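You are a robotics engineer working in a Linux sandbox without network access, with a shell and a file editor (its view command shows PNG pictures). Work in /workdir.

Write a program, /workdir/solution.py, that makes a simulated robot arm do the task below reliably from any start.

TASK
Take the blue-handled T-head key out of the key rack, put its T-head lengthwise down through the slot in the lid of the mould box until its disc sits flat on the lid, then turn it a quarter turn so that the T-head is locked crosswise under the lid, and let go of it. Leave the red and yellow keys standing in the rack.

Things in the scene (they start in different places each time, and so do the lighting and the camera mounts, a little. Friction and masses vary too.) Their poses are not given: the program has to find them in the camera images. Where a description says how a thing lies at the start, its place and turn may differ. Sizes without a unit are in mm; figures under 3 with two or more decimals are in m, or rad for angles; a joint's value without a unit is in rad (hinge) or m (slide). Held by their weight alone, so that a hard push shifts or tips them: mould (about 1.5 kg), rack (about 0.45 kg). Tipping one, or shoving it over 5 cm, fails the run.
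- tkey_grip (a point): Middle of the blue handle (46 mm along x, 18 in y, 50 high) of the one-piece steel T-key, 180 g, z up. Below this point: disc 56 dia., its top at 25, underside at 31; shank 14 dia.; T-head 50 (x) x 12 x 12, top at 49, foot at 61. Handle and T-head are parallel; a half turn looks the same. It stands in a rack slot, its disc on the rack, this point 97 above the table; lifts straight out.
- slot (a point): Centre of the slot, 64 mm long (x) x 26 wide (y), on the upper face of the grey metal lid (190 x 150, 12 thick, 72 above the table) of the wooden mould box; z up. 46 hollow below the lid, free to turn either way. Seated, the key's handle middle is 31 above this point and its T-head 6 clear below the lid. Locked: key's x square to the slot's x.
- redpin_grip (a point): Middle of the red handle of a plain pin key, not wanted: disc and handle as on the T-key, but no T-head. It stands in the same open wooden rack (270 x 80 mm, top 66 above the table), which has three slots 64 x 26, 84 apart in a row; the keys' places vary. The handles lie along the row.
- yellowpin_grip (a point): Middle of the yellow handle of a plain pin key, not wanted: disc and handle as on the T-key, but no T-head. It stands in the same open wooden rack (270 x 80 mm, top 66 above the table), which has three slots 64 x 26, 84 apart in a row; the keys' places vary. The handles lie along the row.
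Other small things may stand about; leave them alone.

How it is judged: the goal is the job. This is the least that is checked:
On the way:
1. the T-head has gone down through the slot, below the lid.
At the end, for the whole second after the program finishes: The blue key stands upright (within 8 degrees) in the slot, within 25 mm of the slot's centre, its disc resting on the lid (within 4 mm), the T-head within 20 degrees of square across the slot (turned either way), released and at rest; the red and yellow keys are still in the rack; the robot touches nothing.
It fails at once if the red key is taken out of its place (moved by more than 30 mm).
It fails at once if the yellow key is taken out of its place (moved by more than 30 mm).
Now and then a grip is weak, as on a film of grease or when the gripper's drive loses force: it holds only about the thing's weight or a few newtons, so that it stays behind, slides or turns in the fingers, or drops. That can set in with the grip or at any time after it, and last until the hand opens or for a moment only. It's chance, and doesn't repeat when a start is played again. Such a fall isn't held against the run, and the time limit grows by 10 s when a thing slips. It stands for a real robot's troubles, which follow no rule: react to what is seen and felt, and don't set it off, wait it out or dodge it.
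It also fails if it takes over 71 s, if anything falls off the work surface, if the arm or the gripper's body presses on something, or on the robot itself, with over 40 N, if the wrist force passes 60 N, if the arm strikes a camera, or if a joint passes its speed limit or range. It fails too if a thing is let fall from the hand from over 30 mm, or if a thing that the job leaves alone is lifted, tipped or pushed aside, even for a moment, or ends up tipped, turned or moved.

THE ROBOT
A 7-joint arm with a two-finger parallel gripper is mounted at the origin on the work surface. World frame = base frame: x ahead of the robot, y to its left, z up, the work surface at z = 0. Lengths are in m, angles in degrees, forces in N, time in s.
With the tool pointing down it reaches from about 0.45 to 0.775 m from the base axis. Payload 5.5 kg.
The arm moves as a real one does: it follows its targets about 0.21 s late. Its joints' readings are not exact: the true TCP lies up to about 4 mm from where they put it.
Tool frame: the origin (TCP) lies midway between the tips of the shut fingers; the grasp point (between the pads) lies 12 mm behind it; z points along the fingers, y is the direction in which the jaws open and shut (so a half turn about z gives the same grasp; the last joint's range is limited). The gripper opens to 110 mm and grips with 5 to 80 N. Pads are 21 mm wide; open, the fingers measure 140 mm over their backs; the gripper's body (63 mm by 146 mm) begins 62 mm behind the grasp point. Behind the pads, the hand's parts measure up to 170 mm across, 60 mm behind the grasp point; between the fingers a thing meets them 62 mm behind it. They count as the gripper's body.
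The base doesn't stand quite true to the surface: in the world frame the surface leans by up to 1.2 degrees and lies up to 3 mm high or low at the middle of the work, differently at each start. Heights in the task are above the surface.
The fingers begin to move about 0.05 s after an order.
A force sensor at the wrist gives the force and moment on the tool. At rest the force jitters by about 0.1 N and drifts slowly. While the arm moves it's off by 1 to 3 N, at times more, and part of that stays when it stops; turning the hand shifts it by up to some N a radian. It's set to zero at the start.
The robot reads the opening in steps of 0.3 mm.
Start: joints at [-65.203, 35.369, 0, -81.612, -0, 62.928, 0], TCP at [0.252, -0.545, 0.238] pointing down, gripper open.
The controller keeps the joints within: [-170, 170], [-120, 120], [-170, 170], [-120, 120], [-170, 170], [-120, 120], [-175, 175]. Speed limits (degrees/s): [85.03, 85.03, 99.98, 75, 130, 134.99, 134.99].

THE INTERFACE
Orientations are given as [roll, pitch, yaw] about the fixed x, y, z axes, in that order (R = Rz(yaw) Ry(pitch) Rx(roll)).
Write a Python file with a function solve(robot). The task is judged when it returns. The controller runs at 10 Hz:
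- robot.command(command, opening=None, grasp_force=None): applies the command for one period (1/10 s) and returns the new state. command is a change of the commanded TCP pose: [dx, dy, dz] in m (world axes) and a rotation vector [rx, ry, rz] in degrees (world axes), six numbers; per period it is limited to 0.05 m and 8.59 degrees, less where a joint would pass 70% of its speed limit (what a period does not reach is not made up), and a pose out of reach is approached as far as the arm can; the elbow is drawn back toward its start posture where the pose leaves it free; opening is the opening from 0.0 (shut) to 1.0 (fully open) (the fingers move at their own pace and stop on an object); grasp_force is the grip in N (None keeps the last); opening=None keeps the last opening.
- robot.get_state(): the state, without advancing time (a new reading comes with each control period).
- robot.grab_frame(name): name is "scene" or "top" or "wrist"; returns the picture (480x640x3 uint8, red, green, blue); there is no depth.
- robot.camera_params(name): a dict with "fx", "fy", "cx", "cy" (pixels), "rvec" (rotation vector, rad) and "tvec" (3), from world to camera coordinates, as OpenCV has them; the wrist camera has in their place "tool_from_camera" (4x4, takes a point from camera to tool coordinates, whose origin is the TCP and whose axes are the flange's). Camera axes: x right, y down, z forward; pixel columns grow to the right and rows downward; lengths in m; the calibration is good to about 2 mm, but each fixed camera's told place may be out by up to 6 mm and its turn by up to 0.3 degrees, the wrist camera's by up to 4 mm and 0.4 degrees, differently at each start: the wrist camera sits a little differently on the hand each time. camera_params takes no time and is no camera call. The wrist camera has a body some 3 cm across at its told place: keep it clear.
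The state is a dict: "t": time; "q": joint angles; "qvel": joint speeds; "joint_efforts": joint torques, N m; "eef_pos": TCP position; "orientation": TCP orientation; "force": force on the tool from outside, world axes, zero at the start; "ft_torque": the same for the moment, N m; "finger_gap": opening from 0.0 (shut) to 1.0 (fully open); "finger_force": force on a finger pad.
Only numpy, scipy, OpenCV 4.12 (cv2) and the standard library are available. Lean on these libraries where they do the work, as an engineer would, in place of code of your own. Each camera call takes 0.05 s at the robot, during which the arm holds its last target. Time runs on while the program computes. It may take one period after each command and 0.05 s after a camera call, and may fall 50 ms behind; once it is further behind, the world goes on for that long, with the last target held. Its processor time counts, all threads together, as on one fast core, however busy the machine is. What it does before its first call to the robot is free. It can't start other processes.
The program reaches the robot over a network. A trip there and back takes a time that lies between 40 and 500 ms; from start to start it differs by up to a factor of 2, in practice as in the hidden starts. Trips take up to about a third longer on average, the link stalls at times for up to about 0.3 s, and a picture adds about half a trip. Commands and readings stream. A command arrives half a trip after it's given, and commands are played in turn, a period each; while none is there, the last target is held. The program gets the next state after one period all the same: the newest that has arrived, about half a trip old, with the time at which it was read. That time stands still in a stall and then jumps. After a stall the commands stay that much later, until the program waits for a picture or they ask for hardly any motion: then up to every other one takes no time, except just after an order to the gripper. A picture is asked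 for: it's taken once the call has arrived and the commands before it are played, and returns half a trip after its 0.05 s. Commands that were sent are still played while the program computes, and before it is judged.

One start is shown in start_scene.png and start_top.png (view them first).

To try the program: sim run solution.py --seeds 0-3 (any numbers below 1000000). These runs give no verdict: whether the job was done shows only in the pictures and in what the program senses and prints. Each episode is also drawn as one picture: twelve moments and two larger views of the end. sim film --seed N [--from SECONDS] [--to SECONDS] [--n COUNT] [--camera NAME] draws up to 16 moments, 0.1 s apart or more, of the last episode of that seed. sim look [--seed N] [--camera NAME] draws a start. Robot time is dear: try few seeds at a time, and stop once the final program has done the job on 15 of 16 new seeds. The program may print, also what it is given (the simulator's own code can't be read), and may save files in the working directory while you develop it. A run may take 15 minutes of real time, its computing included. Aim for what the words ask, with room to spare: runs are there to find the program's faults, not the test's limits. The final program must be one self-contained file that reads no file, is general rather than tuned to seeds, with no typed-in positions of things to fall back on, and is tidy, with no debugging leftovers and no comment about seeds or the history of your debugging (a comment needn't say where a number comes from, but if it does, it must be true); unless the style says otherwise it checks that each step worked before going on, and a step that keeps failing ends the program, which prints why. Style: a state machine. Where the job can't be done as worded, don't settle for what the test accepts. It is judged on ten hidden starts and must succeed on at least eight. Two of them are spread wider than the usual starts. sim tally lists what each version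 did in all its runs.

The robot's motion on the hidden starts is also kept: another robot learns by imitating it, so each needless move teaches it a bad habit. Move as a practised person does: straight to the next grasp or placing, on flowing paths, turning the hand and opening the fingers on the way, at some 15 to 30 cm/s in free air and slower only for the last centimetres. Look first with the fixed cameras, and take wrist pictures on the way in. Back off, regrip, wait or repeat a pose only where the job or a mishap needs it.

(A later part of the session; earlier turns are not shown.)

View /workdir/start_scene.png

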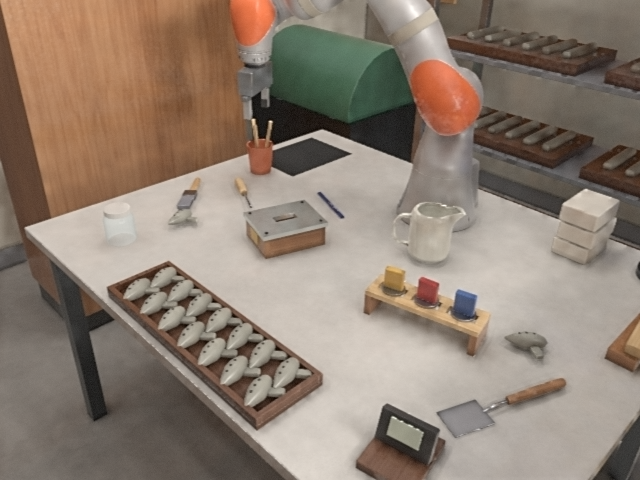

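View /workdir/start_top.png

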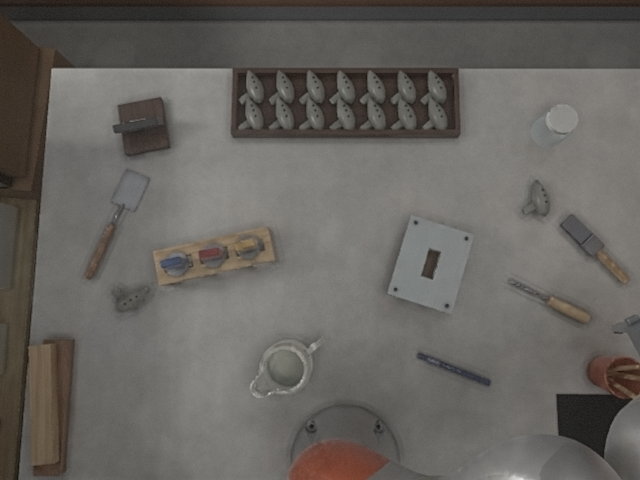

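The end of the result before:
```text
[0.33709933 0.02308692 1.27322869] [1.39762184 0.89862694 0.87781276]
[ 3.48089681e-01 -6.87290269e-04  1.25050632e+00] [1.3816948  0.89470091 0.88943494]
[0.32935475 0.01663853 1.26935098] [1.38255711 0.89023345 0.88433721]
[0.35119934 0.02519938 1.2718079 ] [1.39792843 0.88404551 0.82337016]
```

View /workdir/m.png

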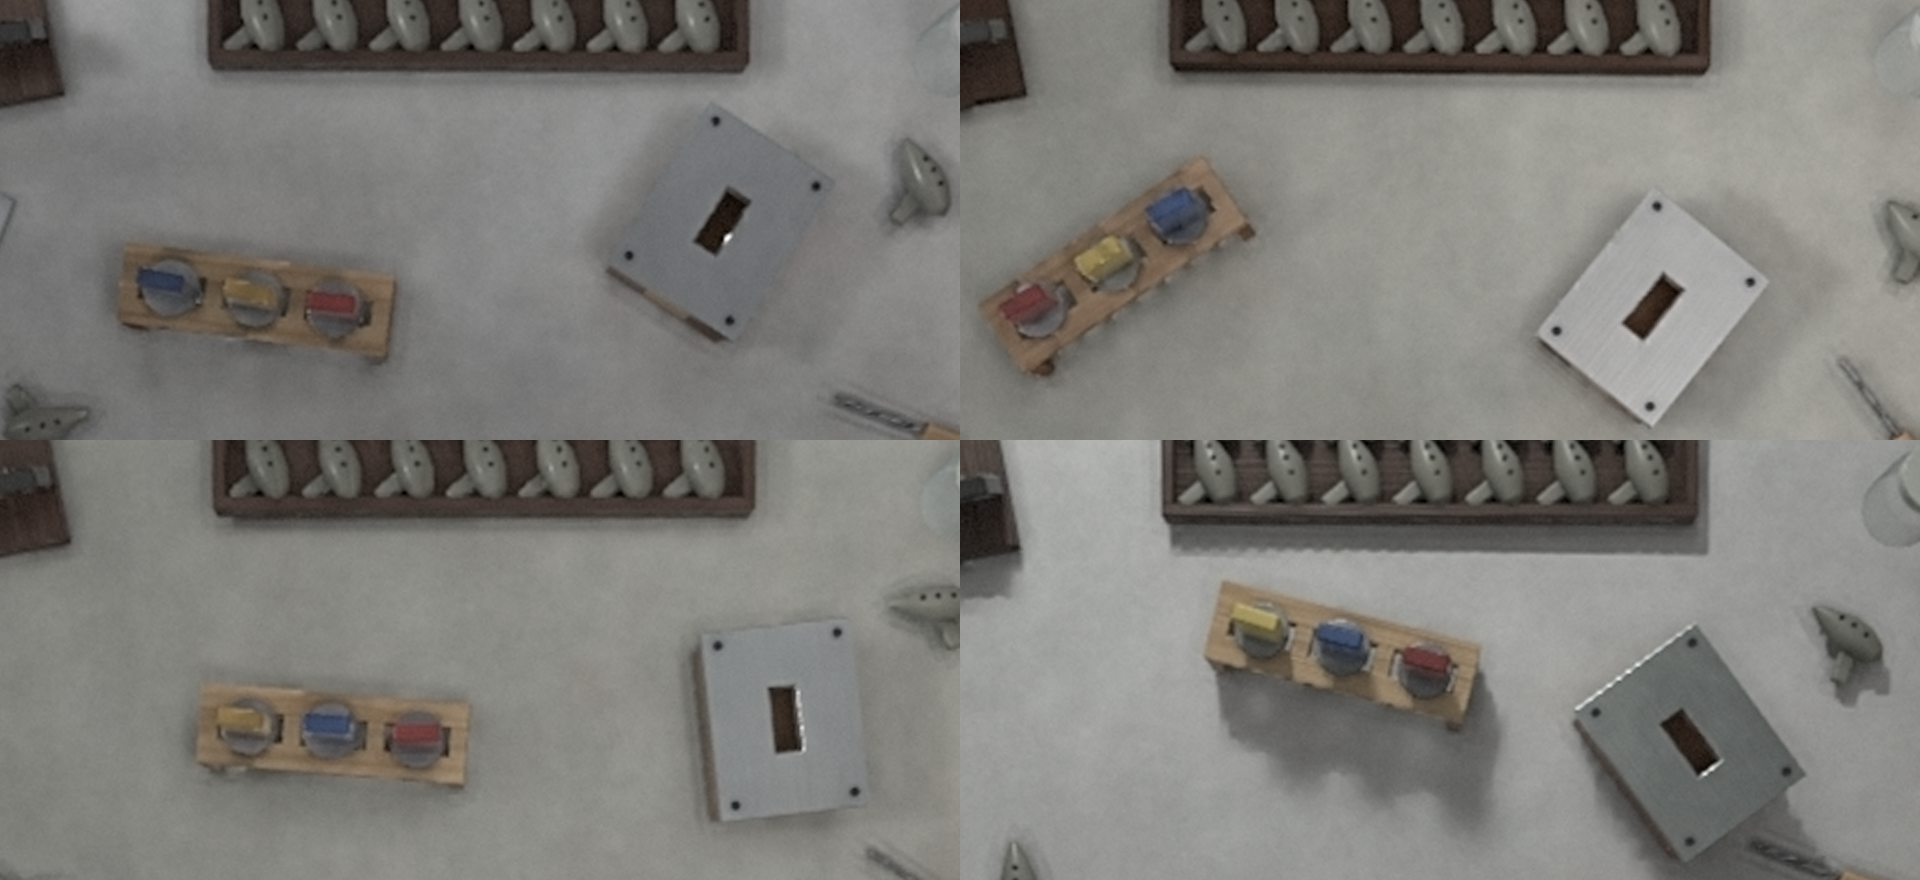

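```bash
cd /workdir; cat > vis0.py <<'E'
import cv2, numpy as np, itertools
from scipy.spatial.transform import Rotation as Rot
from scipy.optimize import least_squares
cv2.setNumThreads(1)
class View:
    def __init__(s,img,p,pos=None,rot=None):
        s.img=img
        s.K=np.array([[p['fx'],0,p['cx']],[0,p['fy'],p['cy']],[0,0,1]])
        if pos is None:
            s.R=cv2.Rodrigues(np.array(p['rvec']))[0].T; s.c=-s.R@p['tvec']
        else:
            T=np.array(p['tool_from_camera']); s.R=rot@T[:3,:3]; s.c=pos+rot@T[:3,3]
    def project(s,P):
        q=(np.asarray(P)-s.c)@s.R@s.K.T; return q[...,:2]/q[...,2:]
    def on_plane(s,uv,z):
        uv=np.asarray(uv,float); d=np.concatenate([uv,np.ones(uv.shape[:-1]+(1,))],-1)@np.linalg.inv(s.K).T@s.R.T
        return s.c+d*((z-s.c[2])/d[...,2:])
def blobs(m,lo,hi):
    n,l,st,c=cv2.connectedComponentsWithStats(m.astype(np.uint8))
    return [(c[i],st[i]) for i in range(1,n) if lo<=st[i,4]<=hi]
def find_keys(v):
    h,s,val=cv2.split(cv2.cvtColor(v.img,cv2.COLOR_RGB2HSV))
    B=[v.on_plane(c,.1) for c,_ in blobs((h>98)&(h<125)&(s>70),60,600)]
    R=[v.on_plane(c,.1) for c,_ in blobs(((h>170)|(h<4))&(s>110),60,600)]
    b,r=min(itertools.product(B,R),key=lambda p:min(abs(np.linalg.norm(p[0]-p[1])-d) for d in(.084,.168)))
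    return b,np.degrees(np.arctan2(*(b-r)[1::-1]))%180
def find_lid(v):
    g=cv2.cvtColor(v.img,cv2.COLOR_RGB2GRAY)
    bg=cv2.morphologyEx(g,cv2.MORPH_CLOSE,np.ones((17,17),np.uint8))
    m=g<0.62*bg
    S=np.array([v.on_plane(c,.072) for c,st in blobs(m,5,40)])
    best=None
    for c,st in blobs(m,150,450):
        p=v.on_plane(c,.072); near=S[abs(np.linalg.norm(S-p,axis=1)-.1)<.008]
        for q in near:
            for sg in(1,-1):
                a=np.arctan2(*(q-p)[1::-1])+sg*np.arctan2(60,80)
                M=p+Rot.from_euler('z',a).apply([[.08,.06,0],[-.08,.06,0],[.08,-.06,0],[-.08,-.06,0]])
                e=np.minimum(np.linalg.norm(M[:,None]-near,axis=2).min(1),.015).sum()
                if best is None or e<best[0]: best=(e,p,np.degrees(a)%180)
    return best
E
cat vis0.py > ex.py; cat >> ex.py <<'E'
import pickle
def solve(robot):
    log=[];pics=[]
    st=robot.get_state(); cur=np.r_[st['eef_pos'],st['orientation'][2]]
    def step(p,**k):
        nonlocal cur
        d=p-cur; cur=p.copy()
        s=robot.command([*d[:3],0,0,d[3]],**k); log.append((cur,s)); return s
    def move(p,T,**k):
        a=cur.copy();n=int(T*10);p=np.array(p,float)
        for i in range(1,n+1):
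            u=i/n; step(a+(p-a)*(3*u*u-2*u**3),**k)
    def pic(n):
        s0=robot.get_state(); im=robot.grab_frame(n); s=robot.get_state(); pics.append((n,im,robot.camera_params(n),s0,s)); return im
    v=View(pic('top'),robot.camera_params('top'))
    k,ky=find_keys(v); _,l,ly=find_lid(v); ly=(ly-90)%180+90
    print(k,ky,l,ly)
    move([*k[:2],.17,ky],4.5,opening=.5); move(cur,.2); pic('wrist'); pic('wrist')
    move([*k[:2],.135,ky],.6); move(cur,.2); pic('wrist')
    move([*k[:2],.085,ky],1); move(cur,.2); pic('wrist'); move(cur,1.2,opening=0,grasp_force=20); pic('wrist')
    move([*k[:2],.19,ky],1.2); move(cur,.5);pic('wrist')
    move([*l[:2],.19,ly],3); move(cur,.2); pic('wrist')
    move([*l[:2],.15,ly],.6); move(cur,.2); pic('wrist')
    f0=robot.get_state()['force'][2]
    while cur[2]>.08:
        s=step(cur-[0,0,.001,0])
        if s['force'][2]-f0>4: break
    move(cur,1); pic('wrist');pic('scene');pic('top')
    pickle.dump((log,pics),open('data/ex_%d.pkl'%int(abs(v.c[0])*1e6),'wb'))
E
python3 -c "
from vis0 import *
import pickle,glob
for f in sorted(glob.glob('data/start*')):
    d=pickle.load(open(f,'rb'));v=View(d['top'],d['top_p']);print(find_keys(v),find_lid(v))
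" && sim run ex.py --seeds 1-2; ls data
```

```text
(array([0.53496684, 0.31183539, 0.1       ]), np.float64(82.63392554768426)) (np.float64(0.0032583715262185574), array([ 0.59903818, -0.24161812,  0.072     ]), np.float64(147.28860874453034))
start_10616.pkl
start_134295.pkl
start_246724.pkl
start_354996.pkl
Traceback (most recent call last):
  File "<string>", line 5, in <module>
    d=pickle.load(open(f,'rb'));v=View(d['top'],d['top_p']);print(find_keys(v),find_lid(v))
                                                                  ~~~~~~~~~^^^
  File "/workdir/vis0.py", line 25, in find_keys
    b,r=min(itertools.product(B,R),key=lambda p:min(abs(np.linalg.norm(p[0]-p[1])-d) for d in(.084,.168)))
        ~~~^^^^^^^^^^^^^^^^^^^^^^^^^^^^^^^^^^^^^^^^^^^^^^^^^^^^^^^^^^^^^^^^^^^^^^^^^^^^^^^^^^^^^^^^^^^^^^^
ValueError: min() iterable argument is empty
```

```bash
cd /workdir; python3 -c "
from vis0 import *
import pickle,glob
rows=[]
ims=[pickle.load(open(f,'rb'))['top'] for f in sorted(glob.glob('data/start*'))]+[cv2.imread(f)[:,:,::-1].copy() for f in ['start_top.png','pics/look_4.png','pics/look_5.png','pics/look_6.png']]
for im in ims:
    hsv=cv2.cvtColor(im,cv2.COLOR_RGB2HSV);h,s,v=cv2.split(hsv)
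    for nm,m in (('b',(h>98)&(h<125)&(s>60)),('r',((h>168)|(h<5))&(s>70)),('y',(h>19)&(h<35)&(s>80))):
        n,l,st,c=cv2.connectedComponentsWithStats(m.astype(np.uint8))
        print(nm,[(c[i].astype(int).tolist(),int(st[i,4]),np.median(hsv[l==i],0).tolist()) for i in range(1,n) if st[i,4]>60 and 60<c[i][0]<560 and 150<c[i][1]<420])
    print()
"
```

```text
b [([194, 231], 114, [111.0, 84.0, 72.0])]
r [([267, 242], 159, [0.0, 110.0, 91.0])]
y []

b [([214, 203], 191, [111.0, 87.0, 95.0])]
r [([149, 243], 208, [1.0, 105.0, 96.0])]
y [([183, 223], 233, [22.0, 101.0, 135.0])]

b [([277, 223], 131, [111.0, 93.0, 95.0]), ([472, 380], 71, [113.0, 64.0, 73.0])]
r [([315, 227], 162, [1.0, 103.5, 105.5])]
y []

b [([295, 197], 154, [110.0, 93.0, 100.0])]
r [([331, 206], 139, [1.0, 102.0, 95.0])]
y [([257, 190], 181, [24.0, 99.0, 152.0])]

b [([170, 261], 81, [112.0, 69.0, 95.0])]
r [([209, 252], 134, [2.0, 95.0, 98.0])]
y []

b [([220, 184], 126, [110.0, 86.5, 90.5]), ([467, 390], 102, [114.0, 71.0, 57.0])]
r [([256, 187], 187, [1.0, 115.0, 96.0])]
y [([291, 190], 88, [20.0, 106.0, 119.5])]

b [([212, 266], 153, [111.0, 95.0, 91.0]), ([463, 380], 134, [113.0, 88.0, 52.0])]
r [([174, 258], 141, [0.0, 96.0, 90.0])]
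y [([247, 273], 178, [24.0, 95.5, 134.0])]

b [([149, 208], 93, [111.0, 75.0, 83.0])]
r [([223, 216], 136, [1.0, 91.0, 98.0])]
y [([184, 212], 115, [20.0, 100.0, 136.0])]
```

```bash
cd /workdir; sed -i 's/(s>70),60/(s>55),60/; s/(h<4))&(s>110)/(h<5))\&(s>70)/' vis0.py ex.py; sim run ex.py --seeds 1-2; ls data; python3 -c "
import pickle,glob,cv2,numpy as np
np.set_printoptions(precision=2,suppress=True,linewidth=200)
for j,f in enumerate(sorted(glob.glob('data/ex*'))):
    log,pics=pickle.load(open(f,'rb'))
    I=[p[1][:,:,::-1] for p in pics[1:10]]
    cv2.imwrite(f'm{j}.png',np.vstack([np.hstack(I[i:i+3]) for i in(0,3,6)]))
    for p in pics: print(p[0],p[3]['t'],p[3]['eef_pos']*1e3,p[4]['t'],p[4]['eef_pos']*1e3,p[4]['orientation'])
    for i,(c,s) in enumerate(log):
      if i%3==0 or i>len(log)-22 or 64<i<80: print(i,s['t'],c*[1e3,1e3,1e3,1],s['eef_pos']*1e3,s['force'],round(s['finger_gap']*110,1),round(s['finger_force'],1))
"
```

View /workdir/m0.png

View /workdir/m1.png

```text
seed 1: ran (25.76 s)
  peaks (forces smoothed over 0.04 s; joint_speed as a share of its limit): {'wrist_N': 41.19, 'joint_speed': 0.6}
  printed:
    [0.61414279 0.09700693 0.1       ] 76.00032408392264 [ 0.51856648 -0.24938285  0.072     ] 216.0298798234498
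seed 2: ran (26.82 s)
  peaks (forces smoothed over 0.04 s; joint_speed as a share of its limit): {'wrist_N': 22.07, 'joint_speed': 0.43}
  printed:
    [0.534741   0.31141677 0.1       ] 82.64224633208704 [ 0.59903818 -0.24161812  0.072     ] 147.28860874453034
seed 1 drawn, picture: /workdir/pics/film_6_1.png
seed 2 drawn, picture: /workdir/pics/film_6_2.png
2 run
ex_337099.pkl
ex_351199.pkl
start_10616.pkl
start_134295.pkl
start_246724.pkl
start_354996.pkl
top 0.0 [ 251.68 -544.69  237.51] 0.375 [ 251.64 -544.7   237.5 ] [-180.      0.09  114.8 ]
wrist 5.0417 [528.67 292.46 171.52] 5.6083 [534.65 311.21 170.  ] [-180.      0.09   82.65]
wrist 5.6083 [534.65 311.21 170.  ] 6.1167 [534.74 311.39 170.03] [180.     0.09  82.64]
wrist 6.95 [534.79 311.48 154.34] 7.5083 [534.72 311.41 135.26] [-180.      0.09   82.64]
wrist 8.6833 [534.77 311.41 100.46] 9.2583 [534.71 311.41  85.15] [-180.      0.09   82.64]
wrist 10.4333 [534.72 311.41  85.05] 11.0333 [534.72 311.39  85.04] [-180.      0.09   82.64]
wrist 12.7417 [534.79 311.41 187.25] 13.2917 [534.67 311.42 189.94] [-179.99    0.09   82.64]
wrist 16.4833 [ 596.41 -217.13  189.96] 17.0917 [ 598.95 -241.47  189.92] [-180.      0.08  147.26]
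wrist 17.8667 [ 599.07 -241.64  174.41] 18.4417 [ 598.97 -241.62  150.23] [180.     0.08 147.28]
wrist 23.7417 [ 599.17 -241.62  107.68] 24.3167 [ 599.2  -241.62  107.69] [179.99   0.11 147.29]
scene 24.3167 [ 599.2  -241.62  107.69] 24.85 [ 599.19 -241.61  107.68] [179.99   0.1  147.29]
top 24.85 [ 599.19 -241.61  107.68] 25.3667 [ 599.2  -241.64  107.69] [179.99   0.11 147.29]
0 0.4667 [ 252.09 -543.44  237.41  114.75] [ 251.67 -544.69  237.5 ] [ 0.13 -0.11 -0.01] 110.0 0.0
3 0.7667 [ 257.99 -525.6   236.    114.08] [ 251.68 -544.71  237.52] [-0.07 -0.28 -0.16] 105.1 0.0
6 1.05 [ 270.09 -488.98  233.11  112.71] [ 252.84 -540.92  237.16] [-0.01 -0.87  0.17] 55.3 0.0
9 1.3667 [ 287.4  -436.65  228.99  110.74] [ 260.28 -519.08  235.5 ] [-0.51 -1.07 -0.9 ] 55.0 0.0
12 1.675 [ 308.9  -371.62  223.86  108.3 ] [ 273.99 -478.48  232.34] [ 0.11 -0.46 -0.19] 55.0 0.0
15 1.9583 [ 333.58 -296.96  217.97  105.49] [ 291.34 -427.01  228.31] [-0.87 -0.61  0.31] 55.0 0.0
18 2.2583 [ 360.45 -215.71  211.57  102.44] [ 313.69 -360.6   223.11] [-0.18 -0.46  0.09] 55.0 0.0
21 2.5667 [ 388.49 -130.9   204.88   99.26] [ 339.7  -282.84  216.93] [-0.09 -0.67  0.84] 55.0 0.0
24 2.8667 [416.7  -45.59 198.15  96.05] [ 366.91 -201.09  210.4 ] [-0.8   0.01  0.2 ] 55.0 0.0
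27 3.1667 [444.07  37.19 191.62  92.94] [ 394.94 -116.53  203.71] [ 0.57 -0.42  0.25] 55.0 0.0
30 3.4583 [469.59 114.39 185.54  90.04] [422.12 -34.31 197.27] [-0.34  0.11  0.29] 55.0 0.0
33 3.775 [492.27 182.96 180.13  87.47] [449.91  50.35 190.69] [-1.27  0.78  0.32] 55.0 0.0
36 4.0667 [511.08 239.87 175.64  85.33] [473.96 123.63 184.97] [ 1.39 -0.77 -1.16] 55.0 0.0
39 4.3667 [525.03 282.06 172.32  83.75] [495.76 190.67 179.67] [-1.4   0.21 -0.12] 55.0 0.0
42 4.6667 [533.11 306.49 170.39  82.83] [513.56 245.56 175.3 ] [0.4  0.2  0.98] 55.0 0.0
45 4.9583 [534.74 311.42 170.    82.64] [526.1  284.4  172.23] [-0.72 -0.09 -0.7 ] 55.0 0.0
48 6.35 [534.74 311.42 160.93  82.64] [534.7  311.37 169.99] [-0.33 -0.27  0.18] 55.0 0.0
51 6.6583 [534.74 311.42 137.59  82.64] [534.78 311.39 169.22] [-0.48 -0.64  0.57] 55.0 0.0
54 6.95 [534.74 311.42 135.    82.64] [534.79 311.48 154.34] [ 0.06 -0.22 -0.05] 55.0 0.0
57 7.7917 [534.74 311.42 124.2   82.64] [534.73 311.4  135.02] [-0.26 -0.15  0.18] 55.0 0.0
60 8.075 [534.74 311.42 102.6   82.64] [534.75 311.41 133.94] [-0.42 -0.09  1.01] 55.0 0.0
63 8.3917 [534.74 311.42  86.4   82.64] [534.79 311.45 120.51] [ 0.35 -0.25 -0.07] 55.0 0.0
65 8.5833 [534.74 311.42  85.    82.64] [534.76 311.45 107.3 ] [ 0.09 -0.63 -0.61] 55.0 0.0
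66 8.6833 [534.74 311.42  85.    82.64] [534.77 311.41 100.46] [ 0.07 -0.07 -0.11] 55.0 0.0
67 9.3583 [534.74 311.42  85.    82.64] [534.72 311.42  85.08] [-0.06 -0.41  0.1 ] 55.0 0.0
68 9.45 [534.74 311.42  85.    82.64] [534.7  311.41  85.03] [-0.29 -0.2  -0.14] 55.0 0.0
69 9.55 [534.74 311.42  85.    82.64] [534.71 311.4   85.  ] [-0.26 -0.2   0.13] 55.0 0.0
70 9.6417 [534.74 311.42  85.    82.64] [534.7  311.41  84.99] [-0.12 -0.34  0.4 ] 53.5 0.0
71 9.7583 [534.74 311.42  85.    82.64] [534.69 311.39  84.99] [-2.4  -2.13  4.12] 17.7 21.9
72 9.8583 [534.74 311.42  85.    82.64] [534.72 311.4   85.03] [-0.84 -0.52  1.44] 17.7 19.9
73 9.9583 [534.74 311.42  85.    82.64] [534.71 311.43  85.04] [-0.93 -0.49  1.42] 17.7 19.9
74 10.05 [534.74 311.42  85.    82.64] [534.7  311.39  85.02] [-0.87 -0.63  1.67] 17.7 19.9
75 10.1417 [534.74 311.42  85.    82.64] [534.72 311.4   85.06] [-0.92 -0.4   1.54] 17.7 19.9
76 10.2583 [534.74 311.42  85.    82.64] [534.72 311.4   85.03] [-0.94 -0.58  1.59] 17.7 19.9
77 10.3667 [534.74 311.42  85.    82.64] [534.69 311.41  85.03] [-0.98 -0.41  1.68] 17.7 19.9
78 10.4333 [534.74 311.42  85.    82.64] [534.72 311.41  85.05] [-0.86 -0.44  1.72] 17.7 19.9
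79 11.1167 [534.74 311.42  87.07  82.64] [534.7  311.4   85.04] [-1.03 -0.44  1.67] 17.7 19.9
81 11.3417 [534.74 311.42 101.41  82.64] [534.72 311.39  85.02] [-0.89 -0.65  1.57] 17.7 19.9
84 11.625 [534.74 311.42 137.5   82.64] [534.62 311.34  86.94] [ 0.24 -0.16 -2.31] 17.7 19.9
87 11.9333 [534.74 311.42 173.59  82.64] [534.7  311.39 108.23] [ 0.14 -0.26 -1.06] 17.7 19.9
90 12.2167 [534.74 311.42 190.    82.64] [534.83 311.46 141.2 ] [ 0.8  -0.54 -1.37] 17.7 19.9
93 12.5417 [534.74 311.42 190.    82.64] [534.85 311.45 176.78] [-0.18 -0.51 -1.24] 17.7 19.9
96 13.3833 [534.95 309.61 190.    82.85] [534.69 311.38 189.94] [-0.28 -0.38 -1.5 ] 17.7 19.9
99 13.6833 [537.87 284.54 190.    85.78] [534.71 311.37 189.96] [-0.34 -0.19 -1.46] 17.7 19.9
102 13.9833 [543.61 235.14 190.    91.56] [535.39 304.72 189.88] [-0.24  0.67 -1.4 ] 17.7 19.9
105 14.3 [551.41 168.04 190.    99.4 ] [539.46 272.13 189.96] [ 0.72 -0.22 -1.7 ] 17.7 19.9
108 14.5833 [560.5   89.88 190.   108.54] [545.04 226.16 189.95] [-1.03  1.48 -1.52] 17.7 19.9
111 14.8917 [570.1    7.29 190.   118.19] [553.52 156.21 189.97] [ 0.08  0.78 -1.4 ] 17.7 19.9
114 15.1833 [579.44 -73.09 190.   127.59] [562.56  79.93 189.98] [-0.39  1.94 -1.87] 17.7 19.9
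117 15.4917 [ 587.76 -144.61  190.    135.95] [572.42  -4.36 189.97] [-0.7  -0.02 -0.51] 17.7 19.9
120 15.7917 [ 594.28 -200.65  190.    142.5 ] [581.49 -83.24 189.97] [-0.   0.5  0. ] 17.7 19.9
123 16.1 [ 598.22 -234.57  190.    146.46] [ 589.52 -154.16  189.98] [-0.65  0.77 -1.27] 17.7 19.9
126 16.3833 [ 599.04 -241.62  190.    147.29] [ 594.99 -204.07  189.95] [ 0.21 -0.94 -0.47] 17.7 19.9
129 17.3 [ 599.04 -241.62  179.63  147.29] [ 598.98 -241.56  189.94] [-0.05  0.45 -1.41] 17.7 19.9
132 17.5917 [ 599.04 -241.62  152.96  147.29] [ 599.   -241.65  189.07] [ 0.51  0.37 -0.77] 17.7 19.9
135 17.8667 [ 599.04 -241.62  150.    147.29] [ 599.07 -241.64  174.41] [ 0.05  0.5  -0.6 ] 17.7 19.9
138 18.7333 [ 599.04 -241.62  147.    147.29] [ 598.99 -241.6   149.96] [ 0.15  0.42 -1.27] 17.7 19.9
141 18.9667 [ 599.04 -241.62  144.    147.29] [ 598.97 -241.63  149.59] [ 0.14  0.61 -1.25] 17.7 19.9
144 19.3417 [ 599.04 -241.62  141.    147.29] [ 598.97 -241.61  146.59] [ 0.13  0.12 -1.31] 17.7 19.9
147 19.6417 [ 599.04 -241.62  138.    147.29] [ 599.   -241.63  144.52] [ 0.14  0.15 -1.42] 17.7 19.9
150 19.9333 [ 599.04 -241.62  135.    147.29] [ 598.99 -241.6   141.66] [ 0.07  0.16 -1.47] 17.7 19.9
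153 20.225 [ 599.04 -241.62  132.    147.29] [ 598.99 -241.62  138.77] [ 0.28  0.55 -1.47] 17.7 19.9
156 20.5417 [ 599.04 -241.62  129.    147.29] [ 598.97 -241.62  135.57] [ 0.25  0.26 -1.52] 17.7 19.9
159 20.8417 [ 599.04 -241.62  126.    147.29] [ 598.98 -241.61  132.58] [-0.01  0.07 -1.24] 17.7 19.9
162 21.1167 [ 599.04 -241.62  123.    147.29] [ 598.97 -241.61  129.84] [-0.03  0.34 -1.07] 17.7 19.9
165 21.4417 [ 599.04 -241.62  120.    147.29] [ 598.97 -241.63  126.59] [ 0.02  0.08 -1.38] 17.7 19.9
168 21.7417 [ 599.04 -241.62  117.    147.29] [ 598.96 -241.63  123.58] [ 0.01  0.21 -1.11] 17.7 19.9
169 21.8417 [ 599.04 -241.62  116.    147.29] [ 598.98 -241.63  122.6 ] [ 0.42 -0.14 -1.35] 17.7 19.9
170 21.9417 [ 599.04 -241.62  115.    147.29] [ 598.97 -241.63  121.57] [ 0.11 -0.12 -1.07] 17.7 19.9
171 22.025 [ 599.04 -241.62  114.    147.29] [ 598.99 -241.61  120.76] [ 0.08 -0.19 -1.01] 17.7 19.9
172 22.1417 [ 599.04 -241.62  113.    147.29] [ 598.99 -241.59  119.6 ] [-0.06  0.21 -1.02] 17.7 19.9
173 22.2417 [ 599.04 -241.62  112.    147.29] [ 598.96 -241.6   118.58] [ 0.27  0.02 -1.4 ] 17.7 19.9
174 22.3417 [ 599.04 -241.62  111.    147.29] [ 598.98 -241.59  117.57] [ 0.29  0.15 -1.04] 17.7 19.9
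175 22.4417 [ 599.04 -241.62  110.    147.29] [ 598.97 -241.63  116.59] [-0.18 -0.16 -1.34] 17.7 19.9
176 22.5417 [ 599.04 -241.62  109.    147.29] [ 598.98 -241.62  115.59] [ 0.   -0.16 -1.22] 17.7 19.9
177 22.6417 [ 599.04 -241.62  108.    147.29] [ 598.99 -241.6   114.61] [ 0.1   0.07 -0.89] 17.7 19.9
178 22.7417 [ 599.04 -241.62  107.    147.29] [ 599.03 -241.65  113.71] [-1.2   0.52  5.46] 17.7 19.9
179 22.85 [ 599.04 -241.62  107.    147.29] [ 599.24 -241.72  113.01] [-3.3   1.95 15.23] 17.7 20.0
180 22.9417 [ 599.04 -241.62  107.    147.29] [ 599.3  -241.75  112.22] [-3.36  2.16 16.26] 17.7 20.0
181 23.0417 [ 599.04 -241.62  107.    147.29] [ 599.26 -241.67  111.23] [-4.08  2.52 16.33] 17.7 20.0
182 23.125 [ 599.04 -241.62  107.    147.29] [ 599.25 -241.68  110.41] [-4.58  2.59 17.46] 17.7 20.0
183 23.2417 [ 599.04 -241.62  107.    147.29] [ 599.22 -241.67  109.27] [-5.24  3.12 18.49] 17.7 20.0
184 23.3333 [ 599.04 -241.62  107.    147.29] [ 599.21 -241.62  108.46] [-5.7   3.78 19.66] 17.7 20.0
185 23.4417 [ 599.04 -241.62  107.    147.29] [ 599.14 -241.6   107.98] [-7.19  4.27 21.48] 17.7 20.0
186 23.5417 [ 599.04 -241.62  107.    147.29] [ 599.18 -241.63  107.77] [-6.04  3.61 19.54] 17.7 20.0
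187 23.6333 [ 599.04 -241.62  107.    147.29] [ 599.15 -241.62  107.7 ] [-6.24  3.62 20.22] 17.7 20.0
188 23.7417 [ 599.04 -241.62  107.    147.29] [ 599.17 -241.62  107.68] [-6.29  3.86 20.51] 17.7 20.0
top 0.0 [ 251.66 -544.69  237.5 ] 0.3417 [ 251.66 -544.69  237.51] [180.     0.09 114.8 ]
wrist 5.0667 [607.59  85.23 171.24] 5.6083 [614.06  96.85 170.01] [-180.      0.09   76.01]
wrist 5.6083 [614.06  96.85 170.01] 6.15 [614.13  96.98 170.  ] [-180.      0.09   76.  ]
wrist 6.975 [614.24  97.01 154.96] 7.5333 [614.14  96.98 135.22] [-180.      0.09   76.  ]
wrist 8.7333 [614.19  96.99  99.91] 9.3167 [614.14  96.99  85.15] [-180.      0.09   76.  ]
wrist 10.5083 [614.16  97.01  85.13] 11.0667 [614.15  97.01  85.12] [-180.      0.09   76.  ]
wrist 12.7583 [614.2   97.01 187.24] 13.2917 [614.08  96.98 189.91] [-179.99    0.1    76.  ]
wrist 16.5 [ 522.99 -233.5   189.92] 17.075 [ 518.53 -249.21  189.92] [ 179.99    0.08 -144.04]
wrist 17.8833 [ 518.62 -249.4   171.98] 18.4167 [ 518.5  -249.33  150.22] [ 179.99    0.09 -143.97]
wrist 22.7333 [ 519.38 -249.57  118.26] 23.2667 [ 519.37 -249.56  118.24] [-179.91    0.15 -143.96]
scene 23.2667 [ 519.37 -249.56  118.24] 23.775 [ 519.38 -249.54  118.25] [-179.91    0.15 -143.96]
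top 23.775 [ 519.38 -249.54  118.25] 24.3083 [ 519.39 -249.54  118.27] [-179.91    0.15 -143.96]
0 0.45 [ 252.19 -543.75  237.4   114.74] [ 251.67 -544.7   237.51] [-0.01 -0.02  0.19] 110.0 0.0
3 0.7417 [ 259.74 -530.38  235.99  113.93] [ 251.69 -544.69  237.51] [ 0.02 -0.17  0.13] 108.5 0.0
6 1.05 [ 275.24 -502.94  233.11  112.27] [ 253.64 -541.14  237.12] [-0.46 -0.44  0.39] 55.3 0.0
9 1.35 [ 297.4  -463.71  228.98  109.9 ] [ 262.62 -525.45  235.47] [-0.29 -0.54  0.3 ] 55.0 0.0
12 1.6583 [ 324.93 -414.97  223.85  106.96] [ 279.98 -495.08  232.29] [-0.57  0.57 -0.59] 55.0 0.0
15 1.9667 [ 356.55 -359.01  217.97  103.57] [ 304.19 -452.71  227.84] [-0.46  0.59  0.35] 55.0 0.0
18 2.2667 [ 390.95 -298.1   211.56   99.89] [ 332.8  -402.38  222.53] [ 0.64 -0.38  0.73] 55.0 0.0
21 2.5667 [ 426.86 -234.53  204.87   96.05] [ 365.23 -345.3   216.52] [-0.31  0.12 -0.91] 55.0 0.0
24 2.8583 [ 462.98 -170.59  198.15   92.18] [ 399.04 -285.61  210.23] [ 0.28  0.11 -0.75] 55.0 0.0
27 3.1583 [ 498.03 -108.54  191.62   88.43] [ 434.95 -222.08  203.53] [ 0.25 -0.88  0.03] 55.0 0.0
30 3.4583 [530.72 -50.68 185.53  84.93] [ 470.8  -158.61  196.87] [-0.71 -0.32  0.51] 55.0 0.0
33 3.7583 [559.75   0.72 180.13  81.82] [504.84 -98.09 190.47] [ 0.18 -0.19 -0.51] 55.0 0.0
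36 4.05 [583.85  43.38 175.64  79.24] [535.5  -43.7  184.85] [-0.45  0.71  0.25] 55.0 0.0
39 4.3667 [601.71  75.   172.31  77.33] [565.05   8.94 179.3 ] [ 0.21 -0.57  1.69] 55.0 0.0
42 4.6583 [612.06  93.32 170.39  76.22] [587.19  48.58 175.13] [ 0.19 -0.64 -0.22] 55.0 0.0
45 4.95 [614.14  97.01 170.    76.  ] [603.25  77.39 172.08] [-1.24 -0.64 -0.17] 55.0 0.0
48 6.3583 [614.14  97.01 160.93  76.  ] [614.15  96.99 170.  ] [-0.86 -0.31 -0.  ] 55.0 0.0
51 6.6583 [614.14  97.01 137.59  76.  ] [614.17  96.99 169.63] [-1.12 -0.51  0.23] 55.0 0.0
54 6.975 [614.14  97.01 135.    76.  ] [614.24  97.01 154.96] [-1.46  0.06  0.49] 55.0 0.0
57 7.8333 [614.14  97.01 124.2   76.  ] [614.14  96.99 135.02] [-0.9  -0.29  0.11] 55.0 0.0
60 8.1417 [614.14  97.01 102.6   76.  ] [614.18  97.02 132.93] [-0.75 -0.17  0.79] 55.0 0.0
63 8.4333 [614.14  97.01  86.4   76.  ] [614.22  97.   120.25] [-0.69  0.02  0.46] 55.0 0.0
65 8.625 [614.14  97.01  85.    76.  ] [614.2   97.   107.25] [-0.52  0.15 -0.04] 55.0 0.0
66 8.7333 [614.14  97.01  85.    76.  ] [614.19  96.99  99.91] [-0.47 -0.44 -0.39] 55.0 0.0
67 9.375 [614.14  97.01  85.    76.  ] [614.14  97.    85.08] [-0.93 -0.59  0.19] 55.0 0.0
68 9.5167 [614.14  97.01  85.    76.  ] [614.15  97.01  85.05] [-0.85 -0.17  0.24] 55.0 0.0
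69 9.6167 [614.14  97.01  85.    76.  ] [614.15  96.98  85.02] [-0.82 -0.11  0.27] 55.0 0.0
70 9.7 [614.14  97.01  85.    76.  ] [614.17  96.98  85.04] [-0.89 -0.22  0.18] 52.0 0.0
71 9.8 [614.14  97.01  85.    76.  ] [614.23  96.98  85.06] [-1.16 -0.38  0.28] 19.6 0.0
72 9.9167 [614.14  97.01  85.    76.  ] [614.18  97.03  85.14] [-1.78 -0.42  3.74] 17.7 20.0
73 10.0167 [614.14  97.01  85.    76.  ] [614.15  97.01  85.11] [-1.75 -0.13  3.69] 17.7 20.0
74 10.1167 [614.14  97.01  85.    76.  ] [614.13  97.03  85.1 ] [-1.78 -0.3   3.63] 17.7 20.0
75 10.2167 [614.14  97.01  85.    76.  ] [614.17  97.03  85.14] [-1.63 -0.21  3.62] 17.7 20.0
76 10.3167 [614.14  97.01  85.    76.  ] [614.16  97.    85.14] [-1.76 -0.33  3.92] 17.7 20.0
77 10.4167 [614.14  97.01  85.    76.  ] [614.16  97.02  85.12] [-1.69 -0.08  3.76] 17.7 20.0
78 10.5083 [614.14  97.01  85.    76.  ] [614.16  97.01  85.13] [-1.69 -0.21  3.99] 17.7 20.0
79 11.1583 [614.14  97.01  87.07  76.  ] [614.14  97.02  85.11] [-1.82 -0.23  3.77] 17.7 20.0
81 11.3583 [614.14  97.01 101.41  76.  ] [614.13  97.01  85.12] [-1.86 -0.29  4.15] 17.7 20.0
84 11.65 [614.14  97.01 137.5   76.  ] [614.01  96.98  87.1 ] [-0.97 -0.54 -2.47] 17.7 19.9
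87 11.9667 [614.14  97.01 173.59  76.  ] [614.13  96.98 109.12] [-0.25 -1.11 -2.31] 17.7 19.9
90 12.2667 [614.14  97.01 190.    76.  ] [614.27  97.03 145.27] [-0.75  0.4  -2.49] 17.7 19.9
93 12.525 [614.14  97.01 190.    76.  ] [614.26  97.04 173.92] [-1.17 -0.27 -0.86] 17.7 19.9
96 13.3833 [613.83  95.88 190.    76.46] [614.08  96.97 189.91] [-0.84 -0.03 -1.94] 17.7 19.9
99 13.6833 [609.5   80.17 190.    82.8 ] [614.1   96.98 189.95] [-0.72 -0.22 -2.11] 17.7 19.9
102 14.0083 [600.96  49.23 190.    95.31] [612.82  92.46 189.92] [-0.43 -0.29 -2.01] 17.7 19.9
105 14.3083 [589.36   7.2  190.   112.3 ] [607.76  73.74 189.92] [-0.42  0.07 -1.76] 17.7 19.9
108 14.6 [575.86 -41.75 190.   132.1 ] [598.99  41.58 189.88] [ 0.31  0.78 -2.45] 17.7 19.9
111 14.9 [561.58 -93.48 190.   153.01] [587.17  -1.69 189.88] [ 0.52 -0.68 -1.7 ] 17.7 19.9
114 15.2083 [ 547.69 -143.82  190.    173.36] [573.23 -52.5  189.89] [-0.33 -0.21 -2.97] 17.7 19.9
117 15.5083 [ 535.33 -188.62  190.    191.47] [ 559.06 -103.89  189.91] [ 0.93  1.95 -1.63] 17.7 19.9
120 15.7833 [ 525.65 -223.72  190.    205.66] [ 546.51 -149.15  189.89] [ 0.79  1.43 -2.98] 17.7 19.9
123 16.1083 [ 519.78 -244.97  190.    214.25] [ 534.33 -193.03  189.94] [-0.75  0.63 -2.78] 17.7 19.9
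126 16.4 [ 518.57 -249.38  190.    216.03] [ 525.31 -225.27  189.94] [ 0.25  2.19 -1.7 ] 17.7 19.9
129 17.275 [ 518.57 -249.38  179.63  216.03] [ 518.54 -249.32  189.94] [-0.03  2.38 -1.67] 17.7 19.9
132 17.5833 [ 518.57 -249.38  152.96  216.03] [ 518.54 -249.4   189.05] [ 0.23  2.38 -1.39] 17.7 19.9
135 17.8833 [ 518.57 -249.38  150.    216.03] [ 518.62 -249.4   171.98] [ 0.84  2.4  -1.07] 17.7 19.9
138 18.7333 [ 518.57 -249.38  147.    216.03] [ 518.49 -249.38  149.95] [ 0.22  1.95 -1.75] 17.7 19.9
141 19.0167 [ 518.57 -249.38  144.    216.03] [ 518.49 -249.39  149.01] [ 0.09  2.07 -1.7 ] 17.7 19.9
144 19.325 [ 518.57 -249.38  141.    216.03] [ 518.49 -249.35  146.14] [ 0.18  1.96 -1.85] 17.7 19.9
147 19.6167 [ 518.57 -249.38  138.    216.03] [ 518.51 -249.37  143.41] [-0.12  2.23 -1.7 ] 17.7 19.9
150 19.9333 [ 518.57 -249.38  135.    216.03] [ 518.51 -249.35  140.33] [ 0.01  2.06 -1.78] 17.7 19.9
153 20.225 [ 518.57 -249.38  132.    216.03] [ 518.49 -249.36  137.4 ] [ 0.2   2.6  -1.45] 17.7 19.9
156 20.5167 [ 518.57 -249.38  129.    216.03] [ 518.53 -249.37  134.53] [ 0.06  2.25 -1.65] 17.7 19.9
158 20.7333 [ 518.57 -249.38  127.    216.03] [ 518.52 -249.34  132.34] [ 0.11  2.02 -1.49] 17.7 19.9
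159 20.825 [ 518.57 -249.38  126.    216.03] [ 518.5  -249.38  131.42] [ 0.02  2.13 -1.54] 17.7 19.9
160 20.9333 [ 518.57 -249.38  125.    216.03] [ 518.5  -249.38  130.33] [ 0.16  1.97 -1.88] 17.7 19.9
161 21.025 [ 518.57 -249.38  124.    216.03] [ 518.51 -249.37  129.43] [ 0.2   2.2  -1.78] 17.7 19.9
162 21.125 [ 518.57 -249.38  123.    216.03] [ 518.5  -249.39  128.41] [ 0.1   2.28 -1.72] 17.7 19.9
163 21.225 [ 518.57 -249.38  122.    216.03] [ 518.51 -249.39  127.42] [-0.04  2.03 -2.12] 17.7 19.9
164 21.325 [ 518.57 -249.38  121.    216.03] [ 518.52 -249.35  126.43] [ 0.09  2.2  -1.81] 17.7 19.9
165 21.4333 [ 518.57 -249.38  120.    216.03] [ 518.52 -249.37  125.33] [ 0.04  2.22 -1.53] 17.7 19.9
166 21.5333 [ 518.57 -249.38  119.    216.03] [ 518.51 -249.36  124.35] [-0.23  2.28 -1.57] 17.7 19.9
167 21.5917 [ 518.57 -249.38  118.    216.03] [ 518.5  -249.36  123.74] [ 0.14  2.16 -1.64] 17.7 19.9
168 21.7333 [ 518.57 -249.38  117.    216.03] [ 518.74 -249.43  122.61] [-0.41  3.25 16.4 ] 17.7 20.0
169 21.825 [ 518.57 -249.38  117.    216.03] [ 519.1  -249.45  122.23] [-0.12  6.04 32.17] 17.7 20.0
170 21.9333 [ 518.57 -249.38  117.    216.03] [ 519.45 -249.48  121.57] [-1.03  6.34 36.74] 18.0 20.0
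171 22.0333 [ 518.57 -249.38  117.    216.03] [ 519.42 -249.52  120.59] [-1.63  6.1  37.22] 18.0 20.0
172 22.1167 [ 518.57 -249.38  117.    216.03] [ 519.39 -249.51  119.76] [-1.76  6.   37.31] 18.0 20.0
173 22.2333 [ 518.57 -249.38  117.    216.03] [ 519.36 -249.54  118.8 ] [-1.88  5.65 37.33] 18.0 20.0
174 22.325 [ 518.57 -249.38  117.    216.03] [ 519.33 -249.55  118.43] [-1.93  5.55 36.58] 18.0 20.0
175 22.425 [ 518.57 -249.38  117.    216.03] [ 519.37 -249.59  118.34] [-2.81  5.9  40.22] 18.0 20.0
176 22.5333 [ 518.57 -249.38  117.    216.03] [ 519.36 -249.61  118.3 ] [-2.85  5.62 40.86] 18.0 20.0
177 22.625 [ 518.57 -249.38  117.    216.03] [ 519.37 -249.6   118.29] [-3.09  5.45 41.26] 18.0 20.0
178 22.7333 [ 518.57 -249.38  117.    216.03] [ 519.38 -249.57  118.26] [-2.76  5.54 39.78] 18.0 20.0
```

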